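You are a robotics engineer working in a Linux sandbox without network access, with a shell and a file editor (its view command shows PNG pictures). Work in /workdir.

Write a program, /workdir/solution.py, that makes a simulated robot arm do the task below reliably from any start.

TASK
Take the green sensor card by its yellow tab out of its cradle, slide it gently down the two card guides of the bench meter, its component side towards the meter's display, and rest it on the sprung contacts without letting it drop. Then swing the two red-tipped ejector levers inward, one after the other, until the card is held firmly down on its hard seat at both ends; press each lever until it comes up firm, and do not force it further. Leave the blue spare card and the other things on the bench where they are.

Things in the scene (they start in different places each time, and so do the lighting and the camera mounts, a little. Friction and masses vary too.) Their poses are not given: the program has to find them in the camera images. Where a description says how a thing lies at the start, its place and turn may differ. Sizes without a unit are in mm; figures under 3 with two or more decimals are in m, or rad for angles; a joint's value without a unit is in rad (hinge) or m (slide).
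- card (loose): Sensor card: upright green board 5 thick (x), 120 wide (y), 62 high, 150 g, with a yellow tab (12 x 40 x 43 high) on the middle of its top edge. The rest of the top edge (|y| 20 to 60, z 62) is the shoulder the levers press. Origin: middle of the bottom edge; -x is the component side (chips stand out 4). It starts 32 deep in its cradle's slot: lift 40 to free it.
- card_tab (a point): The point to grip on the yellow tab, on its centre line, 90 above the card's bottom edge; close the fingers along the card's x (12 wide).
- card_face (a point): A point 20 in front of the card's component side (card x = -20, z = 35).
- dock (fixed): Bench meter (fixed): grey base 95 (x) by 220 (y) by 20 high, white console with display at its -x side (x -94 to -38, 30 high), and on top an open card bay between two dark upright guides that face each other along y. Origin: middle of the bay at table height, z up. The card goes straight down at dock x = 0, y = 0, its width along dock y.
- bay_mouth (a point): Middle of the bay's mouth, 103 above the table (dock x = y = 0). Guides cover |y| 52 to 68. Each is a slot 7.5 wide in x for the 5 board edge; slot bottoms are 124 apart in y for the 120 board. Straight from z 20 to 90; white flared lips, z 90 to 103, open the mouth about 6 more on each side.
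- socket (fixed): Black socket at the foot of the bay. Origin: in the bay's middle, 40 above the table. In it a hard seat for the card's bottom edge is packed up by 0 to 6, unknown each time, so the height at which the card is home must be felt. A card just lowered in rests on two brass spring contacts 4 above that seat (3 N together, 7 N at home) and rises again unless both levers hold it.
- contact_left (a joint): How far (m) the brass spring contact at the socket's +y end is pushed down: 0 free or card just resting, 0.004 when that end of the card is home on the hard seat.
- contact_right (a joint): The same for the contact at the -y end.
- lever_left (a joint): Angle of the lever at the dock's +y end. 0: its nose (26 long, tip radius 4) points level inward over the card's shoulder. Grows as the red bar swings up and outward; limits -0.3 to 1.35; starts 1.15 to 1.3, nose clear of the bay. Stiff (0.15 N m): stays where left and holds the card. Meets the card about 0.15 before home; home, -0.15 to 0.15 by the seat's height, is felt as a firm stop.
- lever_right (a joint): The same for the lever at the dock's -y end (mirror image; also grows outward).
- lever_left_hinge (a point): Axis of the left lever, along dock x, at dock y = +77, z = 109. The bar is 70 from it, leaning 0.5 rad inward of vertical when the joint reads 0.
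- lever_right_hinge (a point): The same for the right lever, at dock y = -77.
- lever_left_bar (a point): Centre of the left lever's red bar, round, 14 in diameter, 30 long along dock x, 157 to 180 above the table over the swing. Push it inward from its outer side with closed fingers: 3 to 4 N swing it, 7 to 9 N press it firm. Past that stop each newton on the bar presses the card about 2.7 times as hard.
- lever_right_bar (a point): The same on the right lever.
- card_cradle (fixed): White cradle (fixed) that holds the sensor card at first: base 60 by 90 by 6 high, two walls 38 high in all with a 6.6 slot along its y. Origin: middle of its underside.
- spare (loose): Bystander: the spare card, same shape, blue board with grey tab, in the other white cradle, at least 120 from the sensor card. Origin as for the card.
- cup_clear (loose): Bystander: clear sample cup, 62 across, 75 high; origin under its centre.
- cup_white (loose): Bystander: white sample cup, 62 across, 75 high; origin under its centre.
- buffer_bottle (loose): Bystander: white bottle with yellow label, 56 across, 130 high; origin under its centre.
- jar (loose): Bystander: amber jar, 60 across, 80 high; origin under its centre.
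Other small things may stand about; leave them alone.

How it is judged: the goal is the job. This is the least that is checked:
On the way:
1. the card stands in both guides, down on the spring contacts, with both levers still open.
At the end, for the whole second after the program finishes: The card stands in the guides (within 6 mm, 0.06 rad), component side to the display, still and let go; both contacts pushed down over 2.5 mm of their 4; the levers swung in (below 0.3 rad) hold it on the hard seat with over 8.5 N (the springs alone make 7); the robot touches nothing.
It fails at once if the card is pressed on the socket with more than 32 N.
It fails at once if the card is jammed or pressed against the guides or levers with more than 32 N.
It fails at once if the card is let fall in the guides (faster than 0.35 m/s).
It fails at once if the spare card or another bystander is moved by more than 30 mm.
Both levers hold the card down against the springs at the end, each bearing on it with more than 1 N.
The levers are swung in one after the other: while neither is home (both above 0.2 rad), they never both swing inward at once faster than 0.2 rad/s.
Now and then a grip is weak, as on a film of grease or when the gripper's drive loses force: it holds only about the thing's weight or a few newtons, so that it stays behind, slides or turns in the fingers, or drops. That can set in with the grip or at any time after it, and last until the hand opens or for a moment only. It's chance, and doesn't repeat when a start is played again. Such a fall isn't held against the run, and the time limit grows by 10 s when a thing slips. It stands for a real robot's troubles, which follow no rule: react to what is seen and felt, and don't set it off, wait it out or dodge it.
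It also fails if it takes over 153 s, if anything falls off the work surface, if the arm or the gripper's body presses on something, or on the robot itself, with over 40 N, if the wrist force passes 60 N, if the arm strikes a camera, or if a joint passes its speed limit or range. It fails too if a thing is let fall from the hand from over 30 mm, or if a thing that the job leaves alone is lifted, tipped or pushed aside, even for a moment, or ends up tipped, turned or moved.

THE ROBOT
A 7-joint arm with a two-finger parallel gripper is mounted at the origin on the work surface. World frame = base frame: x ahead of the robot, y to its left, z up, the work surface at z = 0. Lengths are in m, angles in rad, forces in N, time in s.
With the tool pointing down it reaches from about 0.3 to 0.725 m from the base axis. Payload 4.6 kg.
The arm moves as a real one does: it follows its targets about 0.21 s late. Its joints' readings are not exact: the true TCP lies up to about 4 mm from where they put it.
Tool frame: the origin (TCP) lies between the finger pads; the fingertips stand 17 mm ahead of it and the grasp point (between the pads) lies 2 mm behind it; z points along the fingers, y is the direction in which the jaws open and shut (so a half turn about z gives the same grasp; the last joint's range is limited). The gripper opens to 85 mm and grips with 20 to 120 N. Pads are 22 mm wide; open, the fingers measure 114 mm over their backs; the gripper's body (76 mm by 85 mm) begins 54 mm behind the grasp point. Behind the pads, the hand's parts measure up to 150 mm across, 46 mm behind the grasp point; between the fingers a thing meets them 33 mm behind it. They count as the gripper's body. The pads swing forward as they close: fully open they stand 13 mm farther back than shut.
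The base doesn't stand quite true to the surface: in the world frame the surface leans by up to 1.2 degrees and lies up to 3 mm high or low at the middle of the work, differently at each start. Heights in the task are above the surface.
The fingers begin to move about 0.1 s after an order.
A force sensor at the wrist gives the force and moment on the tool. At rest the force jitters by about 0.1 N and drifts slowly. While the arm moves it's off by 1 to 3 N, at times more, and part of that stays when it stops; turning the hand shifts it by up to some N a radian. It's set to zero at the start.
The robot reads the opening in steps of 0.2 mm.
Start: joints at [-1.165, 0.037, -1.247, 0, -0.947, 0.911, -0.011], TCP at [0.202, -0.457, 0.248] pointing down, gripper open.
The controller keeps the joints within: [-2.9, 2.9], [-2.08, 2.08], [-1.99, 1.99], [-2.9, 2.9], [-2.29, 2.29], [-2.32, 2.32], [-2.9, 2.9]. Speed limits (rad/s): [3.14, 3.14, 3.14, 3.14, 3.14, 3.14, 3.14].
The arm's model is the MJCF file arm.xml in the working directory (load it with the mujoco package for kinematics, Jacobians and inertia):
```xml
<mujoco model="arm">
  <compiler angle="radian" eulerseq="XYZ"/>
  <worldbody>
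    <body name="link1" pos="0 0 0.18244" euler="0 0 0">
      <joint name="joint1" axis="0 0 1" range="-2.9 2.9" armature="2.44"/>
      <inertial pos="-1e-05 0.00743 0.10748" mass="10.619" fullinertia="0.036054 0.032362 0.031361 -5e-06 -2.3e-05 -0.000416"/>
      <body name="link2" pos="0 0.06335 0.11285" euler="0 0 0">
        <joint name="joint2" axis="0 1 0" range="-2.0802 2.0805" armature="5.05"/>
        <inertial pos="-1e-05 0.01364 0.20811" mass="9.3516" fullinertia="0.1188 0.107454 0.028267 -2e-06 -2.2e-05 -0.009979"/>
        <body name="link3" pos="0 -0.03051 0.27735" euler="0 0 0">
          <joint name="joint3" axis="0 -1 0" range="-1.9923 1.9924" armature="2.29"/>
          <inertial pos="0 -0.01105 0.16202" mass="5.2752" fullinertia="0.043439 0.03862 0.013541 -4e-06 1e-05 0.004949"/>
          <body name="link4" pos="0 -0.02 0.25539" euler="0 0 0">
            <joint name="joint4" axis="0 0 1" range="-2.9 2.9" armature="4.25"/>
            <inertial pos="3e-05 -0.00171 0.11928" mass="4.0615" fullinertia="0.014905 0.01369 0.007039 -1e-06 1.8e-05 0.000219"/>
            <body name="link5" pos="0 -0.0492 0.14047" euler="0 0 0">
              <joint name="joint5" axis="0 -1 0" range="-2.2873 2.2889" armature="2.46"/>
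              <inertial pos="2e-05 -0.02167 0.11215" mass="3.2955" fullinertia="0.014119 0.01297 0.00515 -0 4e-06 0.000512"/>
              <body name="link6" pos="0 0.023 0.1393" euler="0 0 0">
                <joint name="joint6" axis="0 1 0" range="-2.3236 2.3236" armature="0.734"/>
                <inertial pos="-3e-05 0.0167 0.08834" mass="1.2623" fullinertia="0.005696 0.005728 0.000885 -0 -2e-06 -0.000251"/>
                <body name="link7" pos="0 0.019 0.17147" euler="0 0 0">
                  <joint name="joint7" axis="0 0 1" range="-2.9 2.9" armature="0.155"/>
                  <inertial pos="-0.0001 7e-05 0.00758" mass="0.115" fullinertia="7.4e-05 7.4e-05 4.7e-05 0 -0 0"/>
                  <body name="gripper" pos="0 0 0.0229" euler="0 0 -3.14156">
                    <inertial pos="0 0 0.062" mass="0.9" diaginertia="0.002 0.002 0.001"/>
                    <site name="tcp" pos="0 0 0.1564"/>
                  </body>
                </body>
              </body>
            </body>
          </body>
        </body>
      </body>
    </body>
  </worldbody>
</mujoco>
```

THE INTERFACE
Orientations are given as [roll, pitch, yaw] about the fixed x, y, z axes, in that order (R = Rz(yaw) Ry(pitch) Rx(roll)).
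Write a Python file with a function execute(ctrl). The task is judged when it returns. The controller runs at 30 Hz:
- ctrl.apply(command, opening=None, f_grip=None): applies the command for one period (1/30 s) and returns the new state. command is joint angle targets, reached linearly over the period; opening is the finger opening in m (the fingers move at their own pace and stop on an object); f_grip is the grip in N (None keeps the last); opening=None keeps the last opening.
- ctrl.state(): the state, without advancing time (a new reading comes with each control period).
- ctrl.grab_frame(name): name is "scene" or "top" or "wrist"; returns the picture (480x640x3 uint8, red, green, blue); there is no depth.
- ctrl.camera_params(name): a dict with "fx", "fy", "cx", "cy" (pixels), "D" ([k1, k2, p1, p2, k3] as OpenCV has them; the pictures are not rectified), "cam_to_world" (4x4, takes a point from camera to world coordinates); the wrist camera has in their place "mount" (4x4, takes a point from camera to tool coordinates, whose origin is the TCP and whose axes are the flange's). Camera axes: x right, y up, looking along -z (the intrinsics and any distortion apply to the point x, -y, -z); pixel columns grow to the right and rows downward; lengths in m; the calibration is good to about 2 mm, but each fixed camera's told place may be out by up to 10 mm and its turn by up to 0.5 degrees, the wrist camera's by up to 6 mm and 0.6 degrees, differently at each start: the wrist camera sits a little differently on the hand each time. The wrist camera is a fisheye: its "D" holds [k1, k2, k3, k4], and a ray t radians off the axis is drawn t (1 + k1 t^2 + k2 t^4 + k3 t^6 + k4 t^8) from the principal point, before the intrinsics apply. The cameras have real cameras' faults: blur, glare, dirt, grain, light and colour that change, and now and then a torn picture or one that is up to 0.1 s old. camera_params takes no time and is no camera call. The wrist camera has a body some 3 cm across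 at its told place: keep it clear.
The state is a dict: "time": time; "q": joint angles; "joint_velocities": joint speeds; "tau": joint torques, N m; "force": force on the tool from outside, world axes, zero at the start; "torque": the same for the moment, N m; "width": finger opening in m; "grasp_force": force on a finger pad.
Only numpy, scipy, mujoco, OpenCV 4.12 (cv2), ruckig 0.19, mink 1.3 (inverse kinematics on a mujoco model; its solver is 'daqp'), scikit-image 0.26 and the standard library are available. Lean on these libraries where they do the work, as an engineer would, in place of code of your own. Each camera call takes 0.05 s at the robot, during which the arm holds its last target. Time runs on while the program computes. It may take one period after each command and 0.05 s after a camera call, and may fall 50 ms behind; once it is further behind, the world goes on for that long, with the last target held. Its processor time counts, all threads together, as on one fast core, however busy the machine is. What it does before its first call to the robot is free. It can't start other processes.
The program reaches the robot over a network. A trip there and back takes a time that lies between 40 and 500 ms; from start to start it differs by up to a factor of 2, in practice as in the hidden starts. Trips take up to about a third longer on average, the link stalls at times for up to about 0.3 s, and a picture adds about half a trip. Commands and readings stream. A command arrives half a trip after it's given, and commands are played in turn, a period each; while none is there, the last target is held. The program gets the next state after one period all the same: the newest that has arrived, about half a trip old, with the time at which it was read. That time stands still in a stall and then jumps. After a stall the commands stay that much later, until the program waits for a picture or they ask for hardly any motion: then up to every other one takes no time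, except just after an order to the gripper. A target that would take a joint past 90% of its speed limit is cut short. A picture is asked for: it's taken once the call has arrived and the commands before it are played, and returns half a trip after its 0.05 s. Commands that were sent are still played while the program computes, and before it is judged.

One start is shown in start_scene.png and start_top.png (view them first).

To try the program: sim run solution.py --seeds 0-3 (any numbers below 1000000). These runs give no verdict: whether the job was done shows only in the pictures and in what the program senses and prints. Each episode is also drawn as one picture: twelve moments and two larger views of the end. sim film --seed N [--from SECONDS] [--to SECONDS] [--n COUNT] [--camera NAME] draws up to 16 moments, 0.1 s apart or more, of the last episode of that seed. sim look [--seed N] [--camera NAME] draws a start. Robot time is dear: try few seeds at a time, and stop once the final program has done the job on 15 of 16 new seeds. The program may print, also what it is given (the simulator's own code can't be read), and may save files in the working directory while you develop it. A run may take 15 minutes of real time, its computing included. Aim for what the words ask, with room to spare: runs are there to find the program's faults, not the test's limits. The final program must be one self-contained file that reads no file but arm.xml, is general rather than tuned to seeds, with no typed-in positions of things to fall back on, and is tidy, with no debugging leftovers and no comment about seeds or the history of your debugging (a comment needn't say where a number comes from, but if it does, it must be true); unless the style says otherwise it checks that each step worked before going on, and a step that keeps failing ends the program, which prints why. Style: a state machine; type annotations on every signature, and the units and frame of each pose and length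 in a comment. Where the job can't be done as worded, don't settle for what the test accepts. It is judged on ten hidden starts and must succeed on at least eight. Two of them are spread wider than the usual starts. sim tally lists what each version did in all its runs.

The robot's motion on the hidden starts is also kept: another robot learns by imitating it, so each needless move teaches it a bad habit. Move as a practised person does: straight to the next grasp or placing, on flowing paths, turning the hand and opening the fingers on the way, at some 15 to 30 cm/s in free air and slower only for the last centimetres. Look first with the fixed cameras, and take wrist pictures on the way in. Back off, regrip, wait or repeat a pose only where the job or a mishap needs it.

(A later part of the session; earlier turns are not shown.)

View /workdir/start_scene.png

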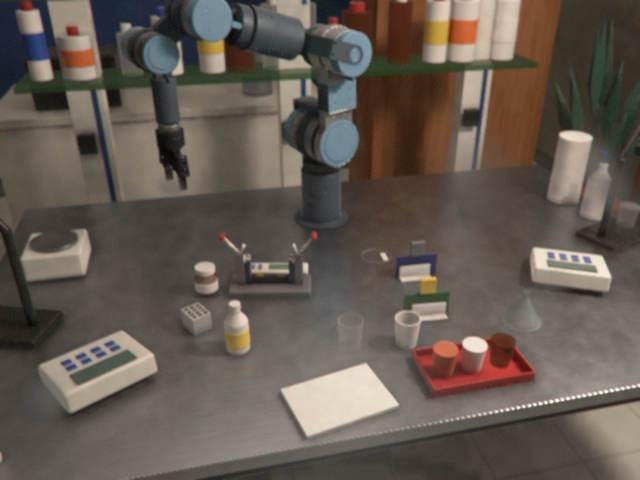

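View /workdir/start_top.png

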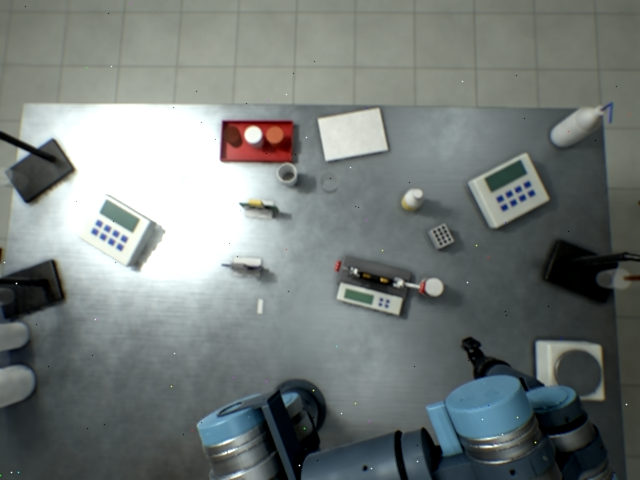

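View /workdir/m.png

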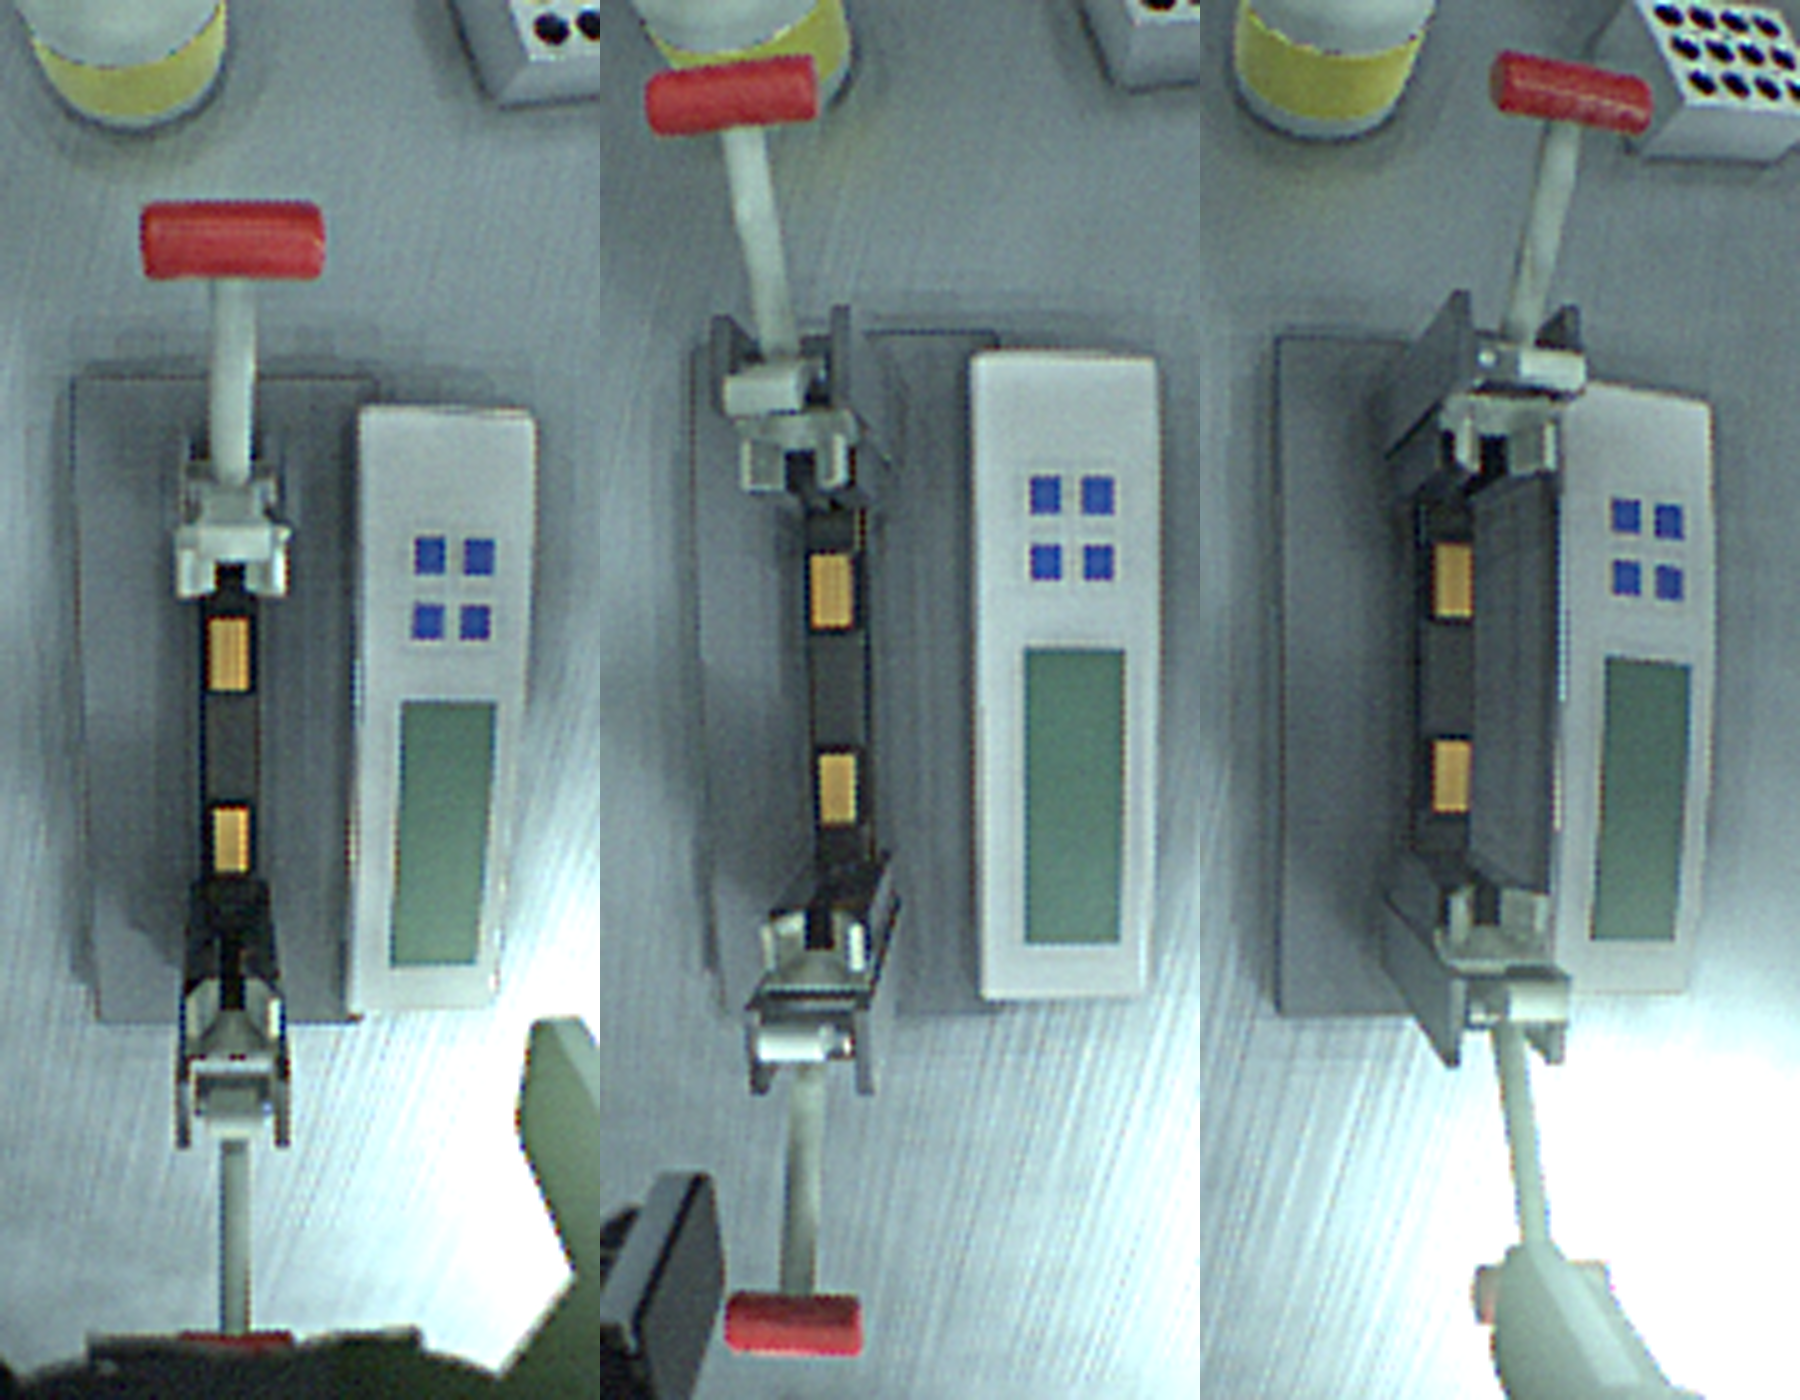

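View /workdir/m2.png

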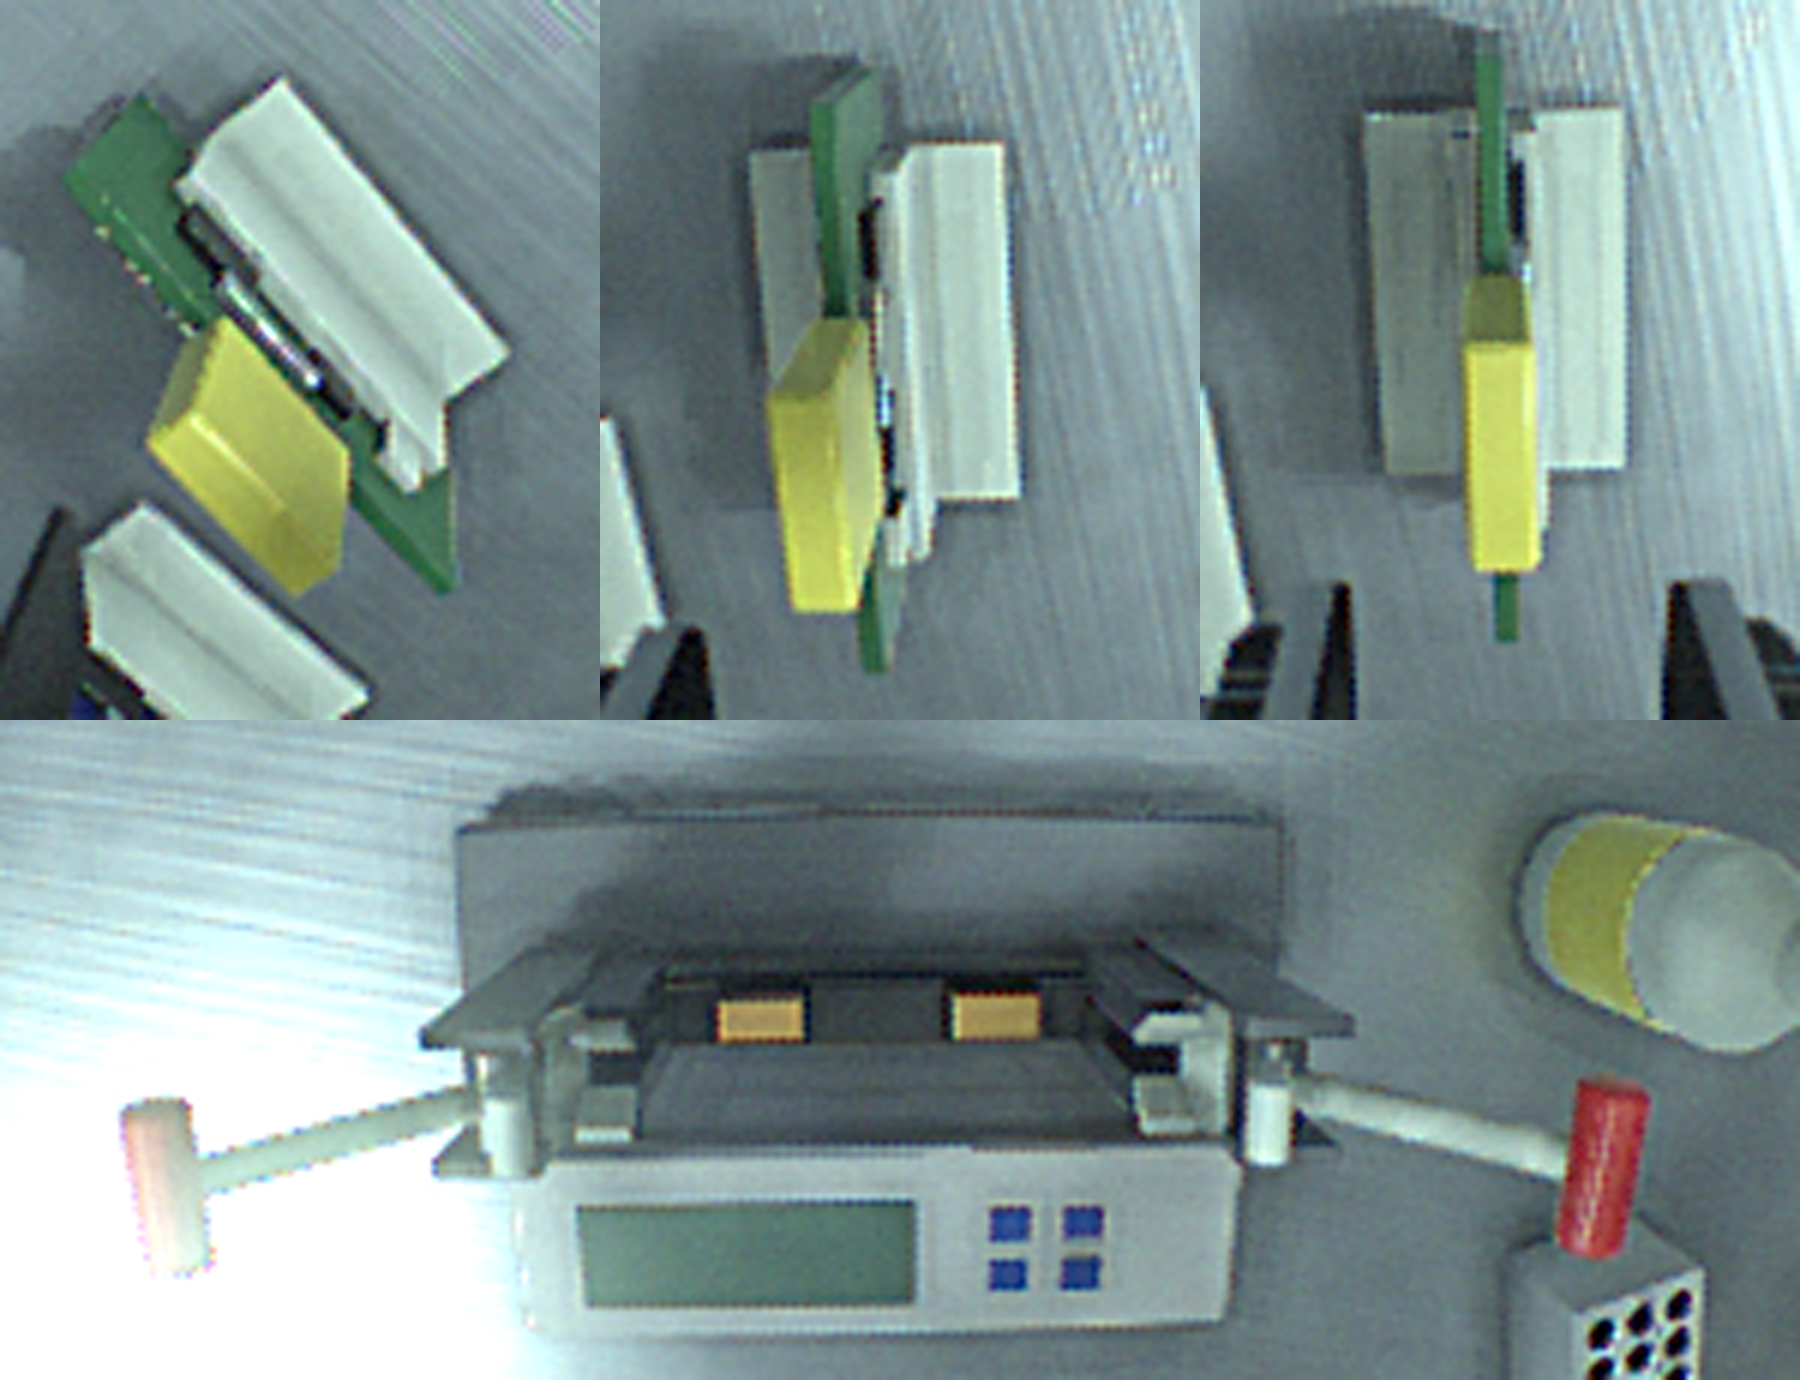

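```bash
cd /workdir; cat > rect.py <<'E'
import pickle,cv2,numpy as np
from scipy.spatial.transform import Rotation as Rot
from scipy.optimize import least_squares
np.set_printoptions(precision=2,suppress=True,linewidth=150)
o,p,l=pickle.load(open('data/p1.pkl','rb'))
P={x[0]:x for x in p}; W=o['wrist']; M=np.array(W['mount'])@np.diag([1,-1,-1,1])
def proj(X):
    r=np.hypot(X[...,0],X[...,1]); t=np.arctan2(r,X[...,2]); d=t*(1+W['D'][0]*t*t+W['D'][1]*t**4)/r
    return np.stack([W['cx']+W['fx']*d*X[...,0],W['cy']+W['fy']*d*X[...,1]],-1)
def E(x):
    T=np.eye(4);T[:3,:3]=Rot.from_rotvec(x[3:]).as_matrix();T[:3,3]=x[:3];return T
off={'d2':(280,80,5,0,0),'d3':(245,50,5,600,0),'d4':(325,35,5,1200,0),'d6':(180,170,6,0,720)}
obs={'b1':{'d2':(430,555),'d3':(1045,495),'d4':(1626,515),'d6':(1082,1222)},
'b2':{'d2':(479,556),'d3':(1098,496),'d4':(1669,521),'d6':(1080,1273)},
'b3':{'d2':(428,622),'d3':(1046,562),'d4':(1626,577),'d6':(1010,1224)},
'b4':{'d2':(475,622),'d3':(1098,562),'d4':(1669,582),'d6':(1008,1275)},
'e1':{'d2':(401,701),'d3':(1024,649),'d4':(1605,657),'d6':(915,1200)},
'e2':{'d2':(496,702),'d3':(1125,649),'d4':(1691,665),'d6':(915,1305)},
'e3':{'d2':(391,965),'d3':(1025,942),'d4':(1591,940),'d6':(577,1206)},
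'e4':{'d2':(477,964),'d3':(1119,942),'d4':(1672,940),'d6':(587,1306)},
'k1':{'d2':(359,407),'d3':(972,351)},'k2':{'d2':(534,410),'d3':(1157,356),'d4':(1711,403),'d6':(1226,1320)},'k3':{'d2':(352,1012),'d3':(982,998)},'k4':{'d2':(497,1004),'d3':(1146,995),'d4':(1690,990)},
'c1':{'d2':(228,654),'d3':(830,590),'d4':(1453,580),'d6':(996,1017)},'c2':{'d2':(231,838),'d3':(837,788),'d4':(1452,775),'d6':(762,1021)},
'r1':{'d2':(233,240),'d3':(732,95),'d4':(1571,93),'d6':(1604,1168)},'r2':{'d3':(794,1324),'d6':(167,1187)},
'n1':{'d2':(232,543),'d3':(762,393),'d4':(1550,366),'d6':(1268,1125)},'n2':{'d2':(233,1103),'d3':(791,1043),'d4':(1535,997),'d6':(508,1137)},
'base1':{'d2':(74,376),'d4':(1278,338),'d6':(1280,822)},'base2':{'d2':(99,1020),'d4':(1280,1016),'d6':(458,828)}}
names=list(obs)
def res(x):
    out=[x[:3]/.004*.3,x[3:6]/.007*.3]
    for i,n in enumerate(names):
        for t,(u,v) in obs[n].items():
            a=off[t]; uv=np.array([a[0]+(u-a[3]+.5)/a[2]-.5,a[1]+(v-a[4]+.5)/a[2]-.5])
            C=np.linalg.inv(P[t][2]@E(x[:6])@M); out.append(proj(C[:3,:3]@x[6+3*i:9+3*i]+C[:3,3])-uv)
    return np.concatenate(out)
r=least_squares(res,np.r_[np.zeros(6),np.tile([.6,-.18,.03],len(names))]); print(np.std(r.fun),r.x[:6]*1e3)
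X={n:r.x[6+3*i:9+3*i] for i,n in enumerate(names)}
y=X['c2']-X['c1']+X['n2']-X['n1']; y/=np.linalg.norm(y); x=np.cross(y,[0,0,1]);x/=np.linalg.norm(x); R=np.c_[x,y,np.cross(x,y)]; c=(X['c1']+X['c2'])/2; c[2]=0
print(c*1e3,np.arctan2(x[1],x[0]))
for n in names: print(n,(X[n]-c)@R*1e3)
for t in P: print(t,P[t][3]['width'])
import matplotlib
E
python rect.py
```

```text
0.3354793269286744 [ 3.2   4.62 -0.04 -0.23 -0.48 10.9 ]
[ 606.18 -179.4     0.  ] 0.22556747522155973
b1 [-60.7  -55.2   26.84]
b2 [-75.99 -55.23  26.69]
b3 [-60.47 -35.2   27.78]
b4 [-75.49 -35.26  27.75]
e1 [-53.83  -9.65  26.08]
e2 [-83.49  -9.8   28.52]
e3 [-53.88  80.6   28.68]
e4 [-83.1   80.26  30.49]
k1 [-40.01 -99.5   23.38]
k2 [ -94.78 -100.03   21.71]
k3 [-40.67  97.58  31.44]
k4 [-92.59  97.83  29.89]
c1 [  0.06 -28.63  43.22]
c2 [-0.06 27.45 44.3 ]
r1 [   1.41 -125.5   156.94]
r2 [  2.48 122.27 159.51]
n1 [  1.08 -69.87 129.7 ]
n2 [  1.21  66.33 128.62]
base1 [  45.17 -110.07    6.77]
base2 [ 46.58 109.22  14.5 ]
start 0.085459
d0 0.085459
d1 0.085459
d2 0.085459
d3 0.085459
d4 0.085459
d5 0.085459
d6 0.085459
c0 0.085459
c1 0.085459
c2 0.085459
c3 0.085459
c4 0.040018
c5 0.011968
c6 0.0
Traceback (most recent call last):
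  File "/workdir/rect.py", line 40, in <module>
    import matplotlib
ModuleNotFoundError: No module named 'matplotlib'
```

```bash
cd /workdir; cat > part_head.py <<'E'
"""Put the sensor card into the bench meter and lock it with both ejector levers.

Conventions: lengths in m, angles in rad, forces in N, times in s. A pose is a 4x4 matrix that
takes points from the named frame to the world (= robot base) frame unless a comment says
otherwise. The card, dock and tool frames are those of the task description. Camera frames have
x right, y down, z ahead.
"""
from __future__ import annotations

from collections import deque
from dataclasses import dataclass
from enum import Enum, auto
from itertools import product
from typing import Any, Callable, Iterator, Sequence

import cv2
import mink
import mujoco
import numpy as np
from ruckig import InputParameter, Ruckig, Trajectory
from scipy.interpolate import CubicSpline
from scipy.ndimage import gaussian_filter1d, maximum_filter
from scipy.optimize import least_squares
from scipy.spatial.transform import Rotation

Array = np.ndarray
Vector = Sequence[float] | Array

PERIOD = 1 / 30  # s

# Card, card frame (m).
GRIP_HEIGHT = 0.090
TAB_THICKNESS = 0.012
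# Dock, dock frame (m, rad).
HINGE_Y, HINGE_Z = 0.077, 0.109
BAR_ARM, BAR_RADIUS, BAR_LEAN = 0.070, 0.007, 0.5
NOSE_ARM, NOSE_RADIUS = 0.026, 0.004
LEVER_OPEN = 1.225  # middle of the range in which the levers start
CONTACT_Z = 0.047  # top of the spring contacts, give or take 0.003
# Hand, tool frame (m).
FINGERTIP_Z = 0.017  # with the fingers shut
PAD_HALF_WIDTH = 0.011


class Failure(Exception):
    """The job can't go on; the message says why."""


# ---------------------------------------------------------------------------------- geometry

def pose(position: Vector = (0, 0, 0), turn: Vector = (0, 0, 0)) -> Array:
    """Pose from a position (m) and a rotation vector (rad), both in the parent frame."""
    matrix = np.eye(4)
    matrix[:3, :3] = cv2.Rodrigues(np.array(turn, float))[0]
    matrix[:3, 3] = position
    return matrix


def carry(frame: Array, points: Vector) -> Array:
    """Points (m) given in `frame`, expressed in its parent frame."""
    return np.asarray(points) @ frame[:3, :3].T + frame[:3, 3]


def turn_of(frame: Array) -> Array:
    """Rotation vector (rad) of a pose."""
    return Rotation.from_matrix(frame[:3, :3]).as_rotvec()


def yaw_of(frame: Array) -> float:
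    """Heading (rad) of a pose's x axis about the parent's z."""
    return float(np.arctan2(frame[1, 0], frame[0, 0]))


def wrap(angle: float) -> float:
    """The same angle (rad) within half a turn of zero."""
    return (angle + np.pi) % (2 * np.pi) - np.pi


def bar_centre(side: int, angle: float) -> Array:
    """Centre of a lever's bar (m, dock frame); side is +1 for the left lever, -1 for the right."""
    lean = angle - BAR_LEAN
    return np.array([0, side * (HINGE_Y + BAR_ARM * np.sin(lean)), HINGE_Z + BAR_ARM * np.cos(lean)])


def fingertip_z(opening: float) -> float:
    """How far the fingertips stand ahead of the TCP (m, tool frame) at an opening (m)."""
    link, offset = 0.0575, 0.0057  # m: the pads swing on links of this length and inset
    return FINGERTIP_Z + np.sqrt(link**2 - (opening / 2 - offset)**2) - np.sqrt(link**2 - offset**2)

E
cat > part_vis.py <<'E'

# ---------------------------------------------------------------------------------- pictures

# Weights on red, green and blue that make a surface stand out from its surroundings.
RED = (1.0, -0.5, -0.5)
YELLOW = (0.5, 0.5, -1.0)
GREEN = (-0.8, 1.0, -0.2)
BLUE = (-0.5, -0.5, 1.0)
LIGHT = (1 / 3, 1 / 3, 1 / 3)
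DARK = (-1 / 3, -1 / 3, -1 / 3)
Tint = tuple[float, float, float]

REACH = (0.27, 0.76)  # m from the base axis, world frame: where a thing can be worked on


class View:
    """A colour-balanced picture with the camera that took it."""

    def __init__(self, image: Array, lens: dict[str, Any], holder: Array) -> None:
        """`holder` is the tool's pose for the wrist camera and the identity for a fixed one."""
        self.lens, self.holder = lens, holder
        self.fisheye = "mount" in lens
        told = lens["mount" if self.fisheye else "cam_to_world"]
        self.mount = np.asarray(told) @ np.diag([1.0, -1, -1, 1])  # camera to holder frame
        self.rgb = image.astype(np.float32)
        bench = np.mgrid[0.1:0.8:0.03, -0.5:0.5:0.03, 0:1].reshape(3, -1).T  # m, world frame
        colours = self.read(self.rgb, self.pixels_of(bench))
        colours = colours[(colours.min(axis=1) > 15) & (colours.max(axis=1) < 235)]
        if len(colours) > 20:
            grey = np.median(colours / colours.mean(axis=1, keepdims=True), axis=0)
            self.rgb = np.minimum(self.rgb / grey, 255 / grey.max())

    @property
    def eye(self) -> Array:
        """The camera's pose, world frame."""
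        return self.holder @ self.mount

    def project(self, points: Array) -> Array:
        """Pixels (column, row) of points (m, camera frame)."""
        x, y, z = points[..., 0], points[..., 1], points[..., 2]
        d = self.lens["D"]
        if self.fisheye:
            radius = np.hypot(x, y) + 1e-12
            off_axis = np.arctan2(radius, z)
            scale = off_axis * np.polyval([*d[3::-1], 1], off_axis**2) / radius
            u, v = x * scale, y * scale
        else:
            x, y = x / z, y / z
            r2 = x * x + y * y
            scale = np.polyval([d[4], d[1], d[0], 1], r2)
            u = x * scale + 2 * d[2] * x * y + d[3] * (r2 + 2 * x * x)
            v = y * scale + 2 * d[3] * x * y + d[2] * (r2 + 2 * y * y)
        return np.stack([self.lens["cx"] + self.lens["fx"] * u, self.lens["cy"] + self.lens["fy"] * v], -1)

    def pixels_of(self, points: Array) -> Array:
        """Pixels of points (m, world frame)."""
        return self.project(carry(np.linalg.inv(self.eye), points))

    @staticmethod
    def read(image: Array, pixels: Array) -> Array:
        """Interpolated values of an image at a list or a grid of pixels; zero outside it."""
        grid = pixels.astype(np.float32).reshape(len(pixels), -1, 2)
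        values = cv2.remap(image, grid, None, cv2.INTER_LINEAR)
        return values.reshape(pixels.shape[:-1] + image.shape[2:])

    def blobs(self, tint: Tint, radius: float) -> Array:
        """Image of how much patches of about `radius` pixels stand out in a tint (grey levels)."""
        plane = cv2.transform(self.rgb, np.array([tint]))
        around = 2 * int(3 * radius + 2) + 1
        return cv2.GaussianBlur(plane, (0, 0), max(0.6 * radius, 0.9)) - cv2.blur(plane, (around, around))


# ------------------------------------------------------------------ search by coloured spots

@dataclass(frozen=True)
class Spot:
    """A patch of colour on an upright thing."""
    point: tuple[float, float, float]  # m, the thing's frame
    tint: Tint
    radius: float  # m
    contrast: float  # grey levels at which it counts as plainly seen
    weight: float


DOCK_SPOTS = (
    *(Spot(tuple(bar_centre(side, LEVER_OPEN)), RED, 0.008, 20, 2.0) for side in (1, -1)),
    *(Spot((0, y, CONTACT_Z), YELLOW, 0.008, 20, 1.0) for y in (-0.028, 0.028)),
    *(Spot((-0.068, y, 0.031), GREEN, 0.008, 10, 0.6) for y in (0.01, 0.06)),
    Spot((-0.0675, -0.045, 0.031), BLUE, 0.008, 10, 0.6),
    Spot((0, 0, 0.043), DARK, 0.008, 20, 0.6),
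)
CARD_SPOTS = (
    *(Spot((0, y, 0.095), YELLOW, 0.008, 45, 1.5) for y in (-0.011, 0.011)),
    *(Spot((0, y, 0.055), GREEN, 0.005, 12, 0.7) for y in (-0.052, -0.035, 0.035, 0.052)),
    *(Spot((0, y, 0.025), GREEN, 0.005, 12, 0.3) for y in (-0.053, 0.053)),
)


def match_spots(view: View, spots: Sequence[Spot], xs: Array, ys: Array, yaws: Array) -> Array:
    """Score (1 at best) for the thing standing at each yaw, x and y of an even grid, world frame."""
    step = xs[1] - xs[0]
    margin = int(max(np.hypot(*spot.point[:2]) for spot in spots) / step) + 2
    wide_x, wide_y = (axis[0] + step * np.arange(-margin, len(axis) + margin) for axis in (xs, ys))
    distance = np.linalg.norm(view.eye[:3, 3] - [xs.mean(), ys.mean(), 0.08])
    blobs = {(tint, radius): view.blobs(tint, view.lens["fx"] * radius / distance)
             for tint, radius in {(spot.tint, spot.radius) for spot in spots}}
    levels = {z: view.pixels_of(np.stack(np.meshgrid(wide_x, wide_y, [z], indexing="ij"), -1)[:, :, 0])
              for z in {spot.point[2] for spot in spots}}
    score = np.zeros((len(yaws), len(xs), len(ys)), np.float32)
    for spot in spots:
        x, y, z = spot.point
        seen = spot.weight * np.tanh(view.read(blobs[spot.tint, spot.radius], levels[z]) / spot.contrast)
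        for layer, yaw in zip(score, yaws):
            i = margin + round((x * np.cos(yaw) - y * np.sin(yaw)) / step)
            j = margin + round((x * np.sin(yaw) + y * np.cos(yaw)) / step)
            layer += seen[i:i + len(xs), j:j + len(ys)]
    return score / sum(spot.weight for spot in spots)


def search_bench(views: Sequence[View], spots: Sequence[Spot], yaws: Array) -> tuple[Array, float]:
    """Rough pose (world frame) of a thing anywhere in reach, and its score in the better view."""
    step, slack = 0.005, 7  # m; cells by which two fixed cameras may disagree
    xs, ys = np.arange(0.1, REACH[1], step), np.arange(-0.6, 0.6, step)
    radius = np.hypot(*np.meshgrid(xs, ys, indexing="ij"))
    in_reach = (radius > REACH[0]) & (radius < REACH[1])
    scores = [match_spots(view, spots, xs, ys, yaws) * in_reach for view in views]
    window = np.ones((slack + 2, slack + 2), np.uint8)
    joint = sum(np.array([cv2.dilate(layer, window) for layer in score]) ** 2 for score in scores)
    k, i, j = np.unravel_index(joint.argmax(), joint.shape)
    near = (abs(xs - xs[i]) <= slack * step)[:, None] & (abs(ys - ys[j]) <= slack * step)
    peaks = [np.unravel_index((score[k] * near).argmax(), near.shape) for score in scores]
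    found = np.array([score[k][peak] for score, peak in zip(scores, peaks)])
    x, y = np.average([(xs[i], ys[j]) for i, j in peaks], axis=0, weights=found**4 + 1e-9)
    return pose((x, y, 0), (0, 0, yaws[k])), float(found.max())


def search_near(view: View, spots: Sequence[Spot], guess: Array, swing: float) -> tuple[Array, float]:
    """Pose (world frame) and score of a thing within 6 cm and `swing` rad of a guess."""
    offsets = np.arange(-0.06, 0.06, 0.0015)
    xs, ys = guess[0, 3] + offsets, guess[1, 3] + offsets
    yaws = yaw_of(guess) + np.arange(-swing, swing, 0.02)
    score = match_spots(view, spots, xs, ys, yaws)
    k, i, j = np.unravel_index(score.argmax(), score.shape)
    return pose((xs[i], ys[j], 0), (0, 0, yaws[k])), float(score.max())

E
cat part_head.py part_vis.py > vis.py; cat > t_coarse.py <<'E'
from vis import *
import pickle,time
d=pickle.load(open('data/p0_0.pkl','rb'))
# per-look camera poses are unknown: test each camera on its own
for c,sl in (('scene',np.s_[190:370,170:530]),('top',np.s_[150:330,150:510])):
  ims=[]
  for s in range(24):
    im=cv2.imread(f'looks/{c}_{s}.png'); t=time.process_time(); v=View(im[...,::-1],d[c][0],np.eye(4))
    D,a=search_bench([v],DOCK_SPOTS,np.arange(-np.pi,np.pi,0.06)); C,b=search_bench([v],CARD_SPOTS,np.arange(-np.pi/2,np.pi/2,0.08))
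    print(c,s,D[:2,3].round(3),round(yaw_of(D),2),round(a,2),'|',C[:2,3].round(3),round(yaw_of(C),2),round(b,2),round(time.process_time()-t,2))
    im=cv2.resize(im[sl],None,fx=1.35,fy=1.35)
    for T,S in ((D,DOCK_SPOTS),(C,CARD_SPOTS)):
        for u in v.pixels_of(carry(T,[x.point for x in S])): cv2.circle(im,tuple(((u-[sl[1].start,sl[0].start])*1.35).round().astype(int)),2,(255,0,255),-1)
    ims.append(im)
  cv2.imwrite(f'm_{c}.png',np.vstack([np.hstack(ims[4*i:4*i+4]) for i in range(6)]))
E
python t_coarse.py
```

View /workdir/m_scene.png

```text
scene 0 [ 0.56  -0.165] -0.2 0.88 | [0.635 0.165] -0.21 0.56 0.13
scene 1 [ 0.62  -0.185] 0.22 0.78 | [0.555 0.195] -0.13 0.4 0.08
scene 2 [ 0.52  -0.145] -0.14 0.9 | [0.6   0.245] -0.13 0.67 0.08
scene 3 [ 0.455 -0.06 ] 0.1 0.9 | [0.61  0.145] 0.03 0.82 0.09
scene 4 [ 0.625 -0.085] -0.14 0.8 | [0.48  0.285] 0.11 0.51 0.08
scene 5 [ 0.465 -0.2  ] -0.02 0.87 | [0.535 0.25 ] -0.21 0.57 0.08
scene 6 [ 0.505 -0.085] 0.04 0.73 | [0.6  0.12] 0.19 0.47 0.07
scene 7 [ 0.57  -0.195] -0.02 0.86 | [0.395 0.345] -0.13 0.75 0.08
scene 8 [ 0.625 -0.16 ] 0.16 0.81 | [0.635 0.19 ] 0.03 0.51 0.1
scene 9 [ 0.665 -0.135] 0.16 0.87 | [0.645 0.16 ] -0.53 0.42 0.1
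scene 10 [ 0.635 -0.185] -0.08 0.85 | [0.535 0.325] 0.27 0.46 0.11
scene 11 [ 0.42  -0.255] -0.2 0.78 | [0.6  0.21] 0.11 0.41 0.09
scene 12 [0.49  0.005] -0.2 0.75 | [0.525 0.325] 0.03 0.6 0.09
scene 13 [ 0.55  -0.115] -0.14 0.85 | [0.59 0.33] 0.11 0.66 0.1
scene 14 [ 0.45 -0.22] 0.1 0.85 | [0.575 0.295] -0.21 0.71 0.1
scene 15 [ 0.66  -0.155] -0.2 0.85 | [0.56  0.245] 0.03 0.61 0.1
scene 16 [ 0.64 -0.11] -0.14 0.8 | [0.49 0.24] 0.35 0.44 0.11
scene 17 [ 0.595 -0.285] -0.02 0.94 | [0.475 0.215] 0.19 0.66 0.11
scene 18 [ 0.66 -0.07] -0.2 0.64 | [0.39  0.305] 0.83 0.47 0.11
scene 19 [ 0.57 -0.2 ] -0.2 0.93 | [0.535 0.21 ] -0.13 0.7 0.1
scene 20 [ 0.495 -0.14 ] 0.1 0.69 | [0.565 0.05 ] -0.53 0.43 0.09
scene 21 [ 0.47  -0.185] -0.02 0.67 | [0.505 0.21 ] 0.11 0.58 0.08
scene 22 [ 0.675 -0.165] 0.16 0.88 | [0.515 0.265] 0.11 0.81 0.1
scene 23 [ 0.635 -0.02 ] -0.2 0.86 | [0.505 0.12 ] -0.53 0.78 0.11
top 0 [ 0.55  -0.145] -0.26 0.83 | [0.645 0.19 ] -0.29 0.6 0.1
top 1 [ 0.6  -0.17] 0.22 0.98 | [0.545 0.22 ] -0.21 0.76 0.09
top 2 [ 0.52  -0.145] -0.26 0.92 | [0.635 0.235] -0.29 0.57 0.09
top 3 [ 0.475 -0.09 ] 0.04 0.92 | [0.645 0.115] 0.19 0.45 0.09
top 4 [ 0.575 -0.07 ] -0.2 0.96 | [0.47 0.3 ] 0.03 0.69 0.09
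top 5 [ 0.455 -0.195] -0.14 0.96 | [0.53 0.27] -0.13 0.53 0.1
top 6 [ 0.475 -0.06 ] -0.02 0.96 | [0.595 0.15 ] 0.19 0.69 0.1
top 7 [ 0.545 -0.225] -0.2 0.96 | [0.44  0.315] -0.29 0.65 0.08
top 8 [ 0.57  -0.155] 0.16 0.91 | [0.62 0.21] -0.05 0.45 0.1
top 9 [ 0.63 -0.11] 0.22 0.98 | [0.63 0.19] -0.61 0.66 0.09
top 10 [ 0.665 -0.17 ] -0.2 0.97 | [0.61 0.33] 0.11 0.76 0.1
top 11 [0.695 0.18 ] -1.7 0.5 | [0.585 0.2  ] 0.11 0.62 0.09
top 12 [0.45 0.01] -0.2 0.94 | [0.49  0.355] 0.03 0.54 0.09
top 13 [ 0.515 -0.105] -0.2 0.9 | [0.58 0.34] 0.11 0.46 0.09
top 14 [ 0.47 -0.21] 0.16 0.96 | [0.615 0.325] -0.29 0.58 0.08
top 15 [ 0.645 -0.155] -0.26 0.94 | [0.565 0.255] 0.03 0.6 0.08
top 16 [ 0.6  -0.12] -0.02 0.95 | [0.48 0.23] 0.27 0.64 0.08
top 17 [ 0.565 -0.3  ] -0.14 0.95 | [0.49 0.21] 0.11 0.61 0.08
top 18 [ 0.66  -0.085] -0.26 0.97 | [0.43 0.28] 0.75 0.66 0.08
top 19 [ 0.525 -0.175] -0.2 0.92 | [0.5  0.25] -0.13 0.5 0.09
top 20 [ 0.49 -0.11] 0.04 0.88 | [0.59  0.085] -0.53 0.49 0.08
top 21 [ 0.45 -0.15] -0.26 0.96 | [0.53  0.245] 0.03 0.61 0.09
top 22 [ 0.635 -0.18 ] 0.1 0.93 | [0.49 0.26] 0.11 0.6 0.09
top 23 [ 0.585 -0.015] -0.26 0.95 | [0.45  0.135] -0.37 0.56 0.09
```

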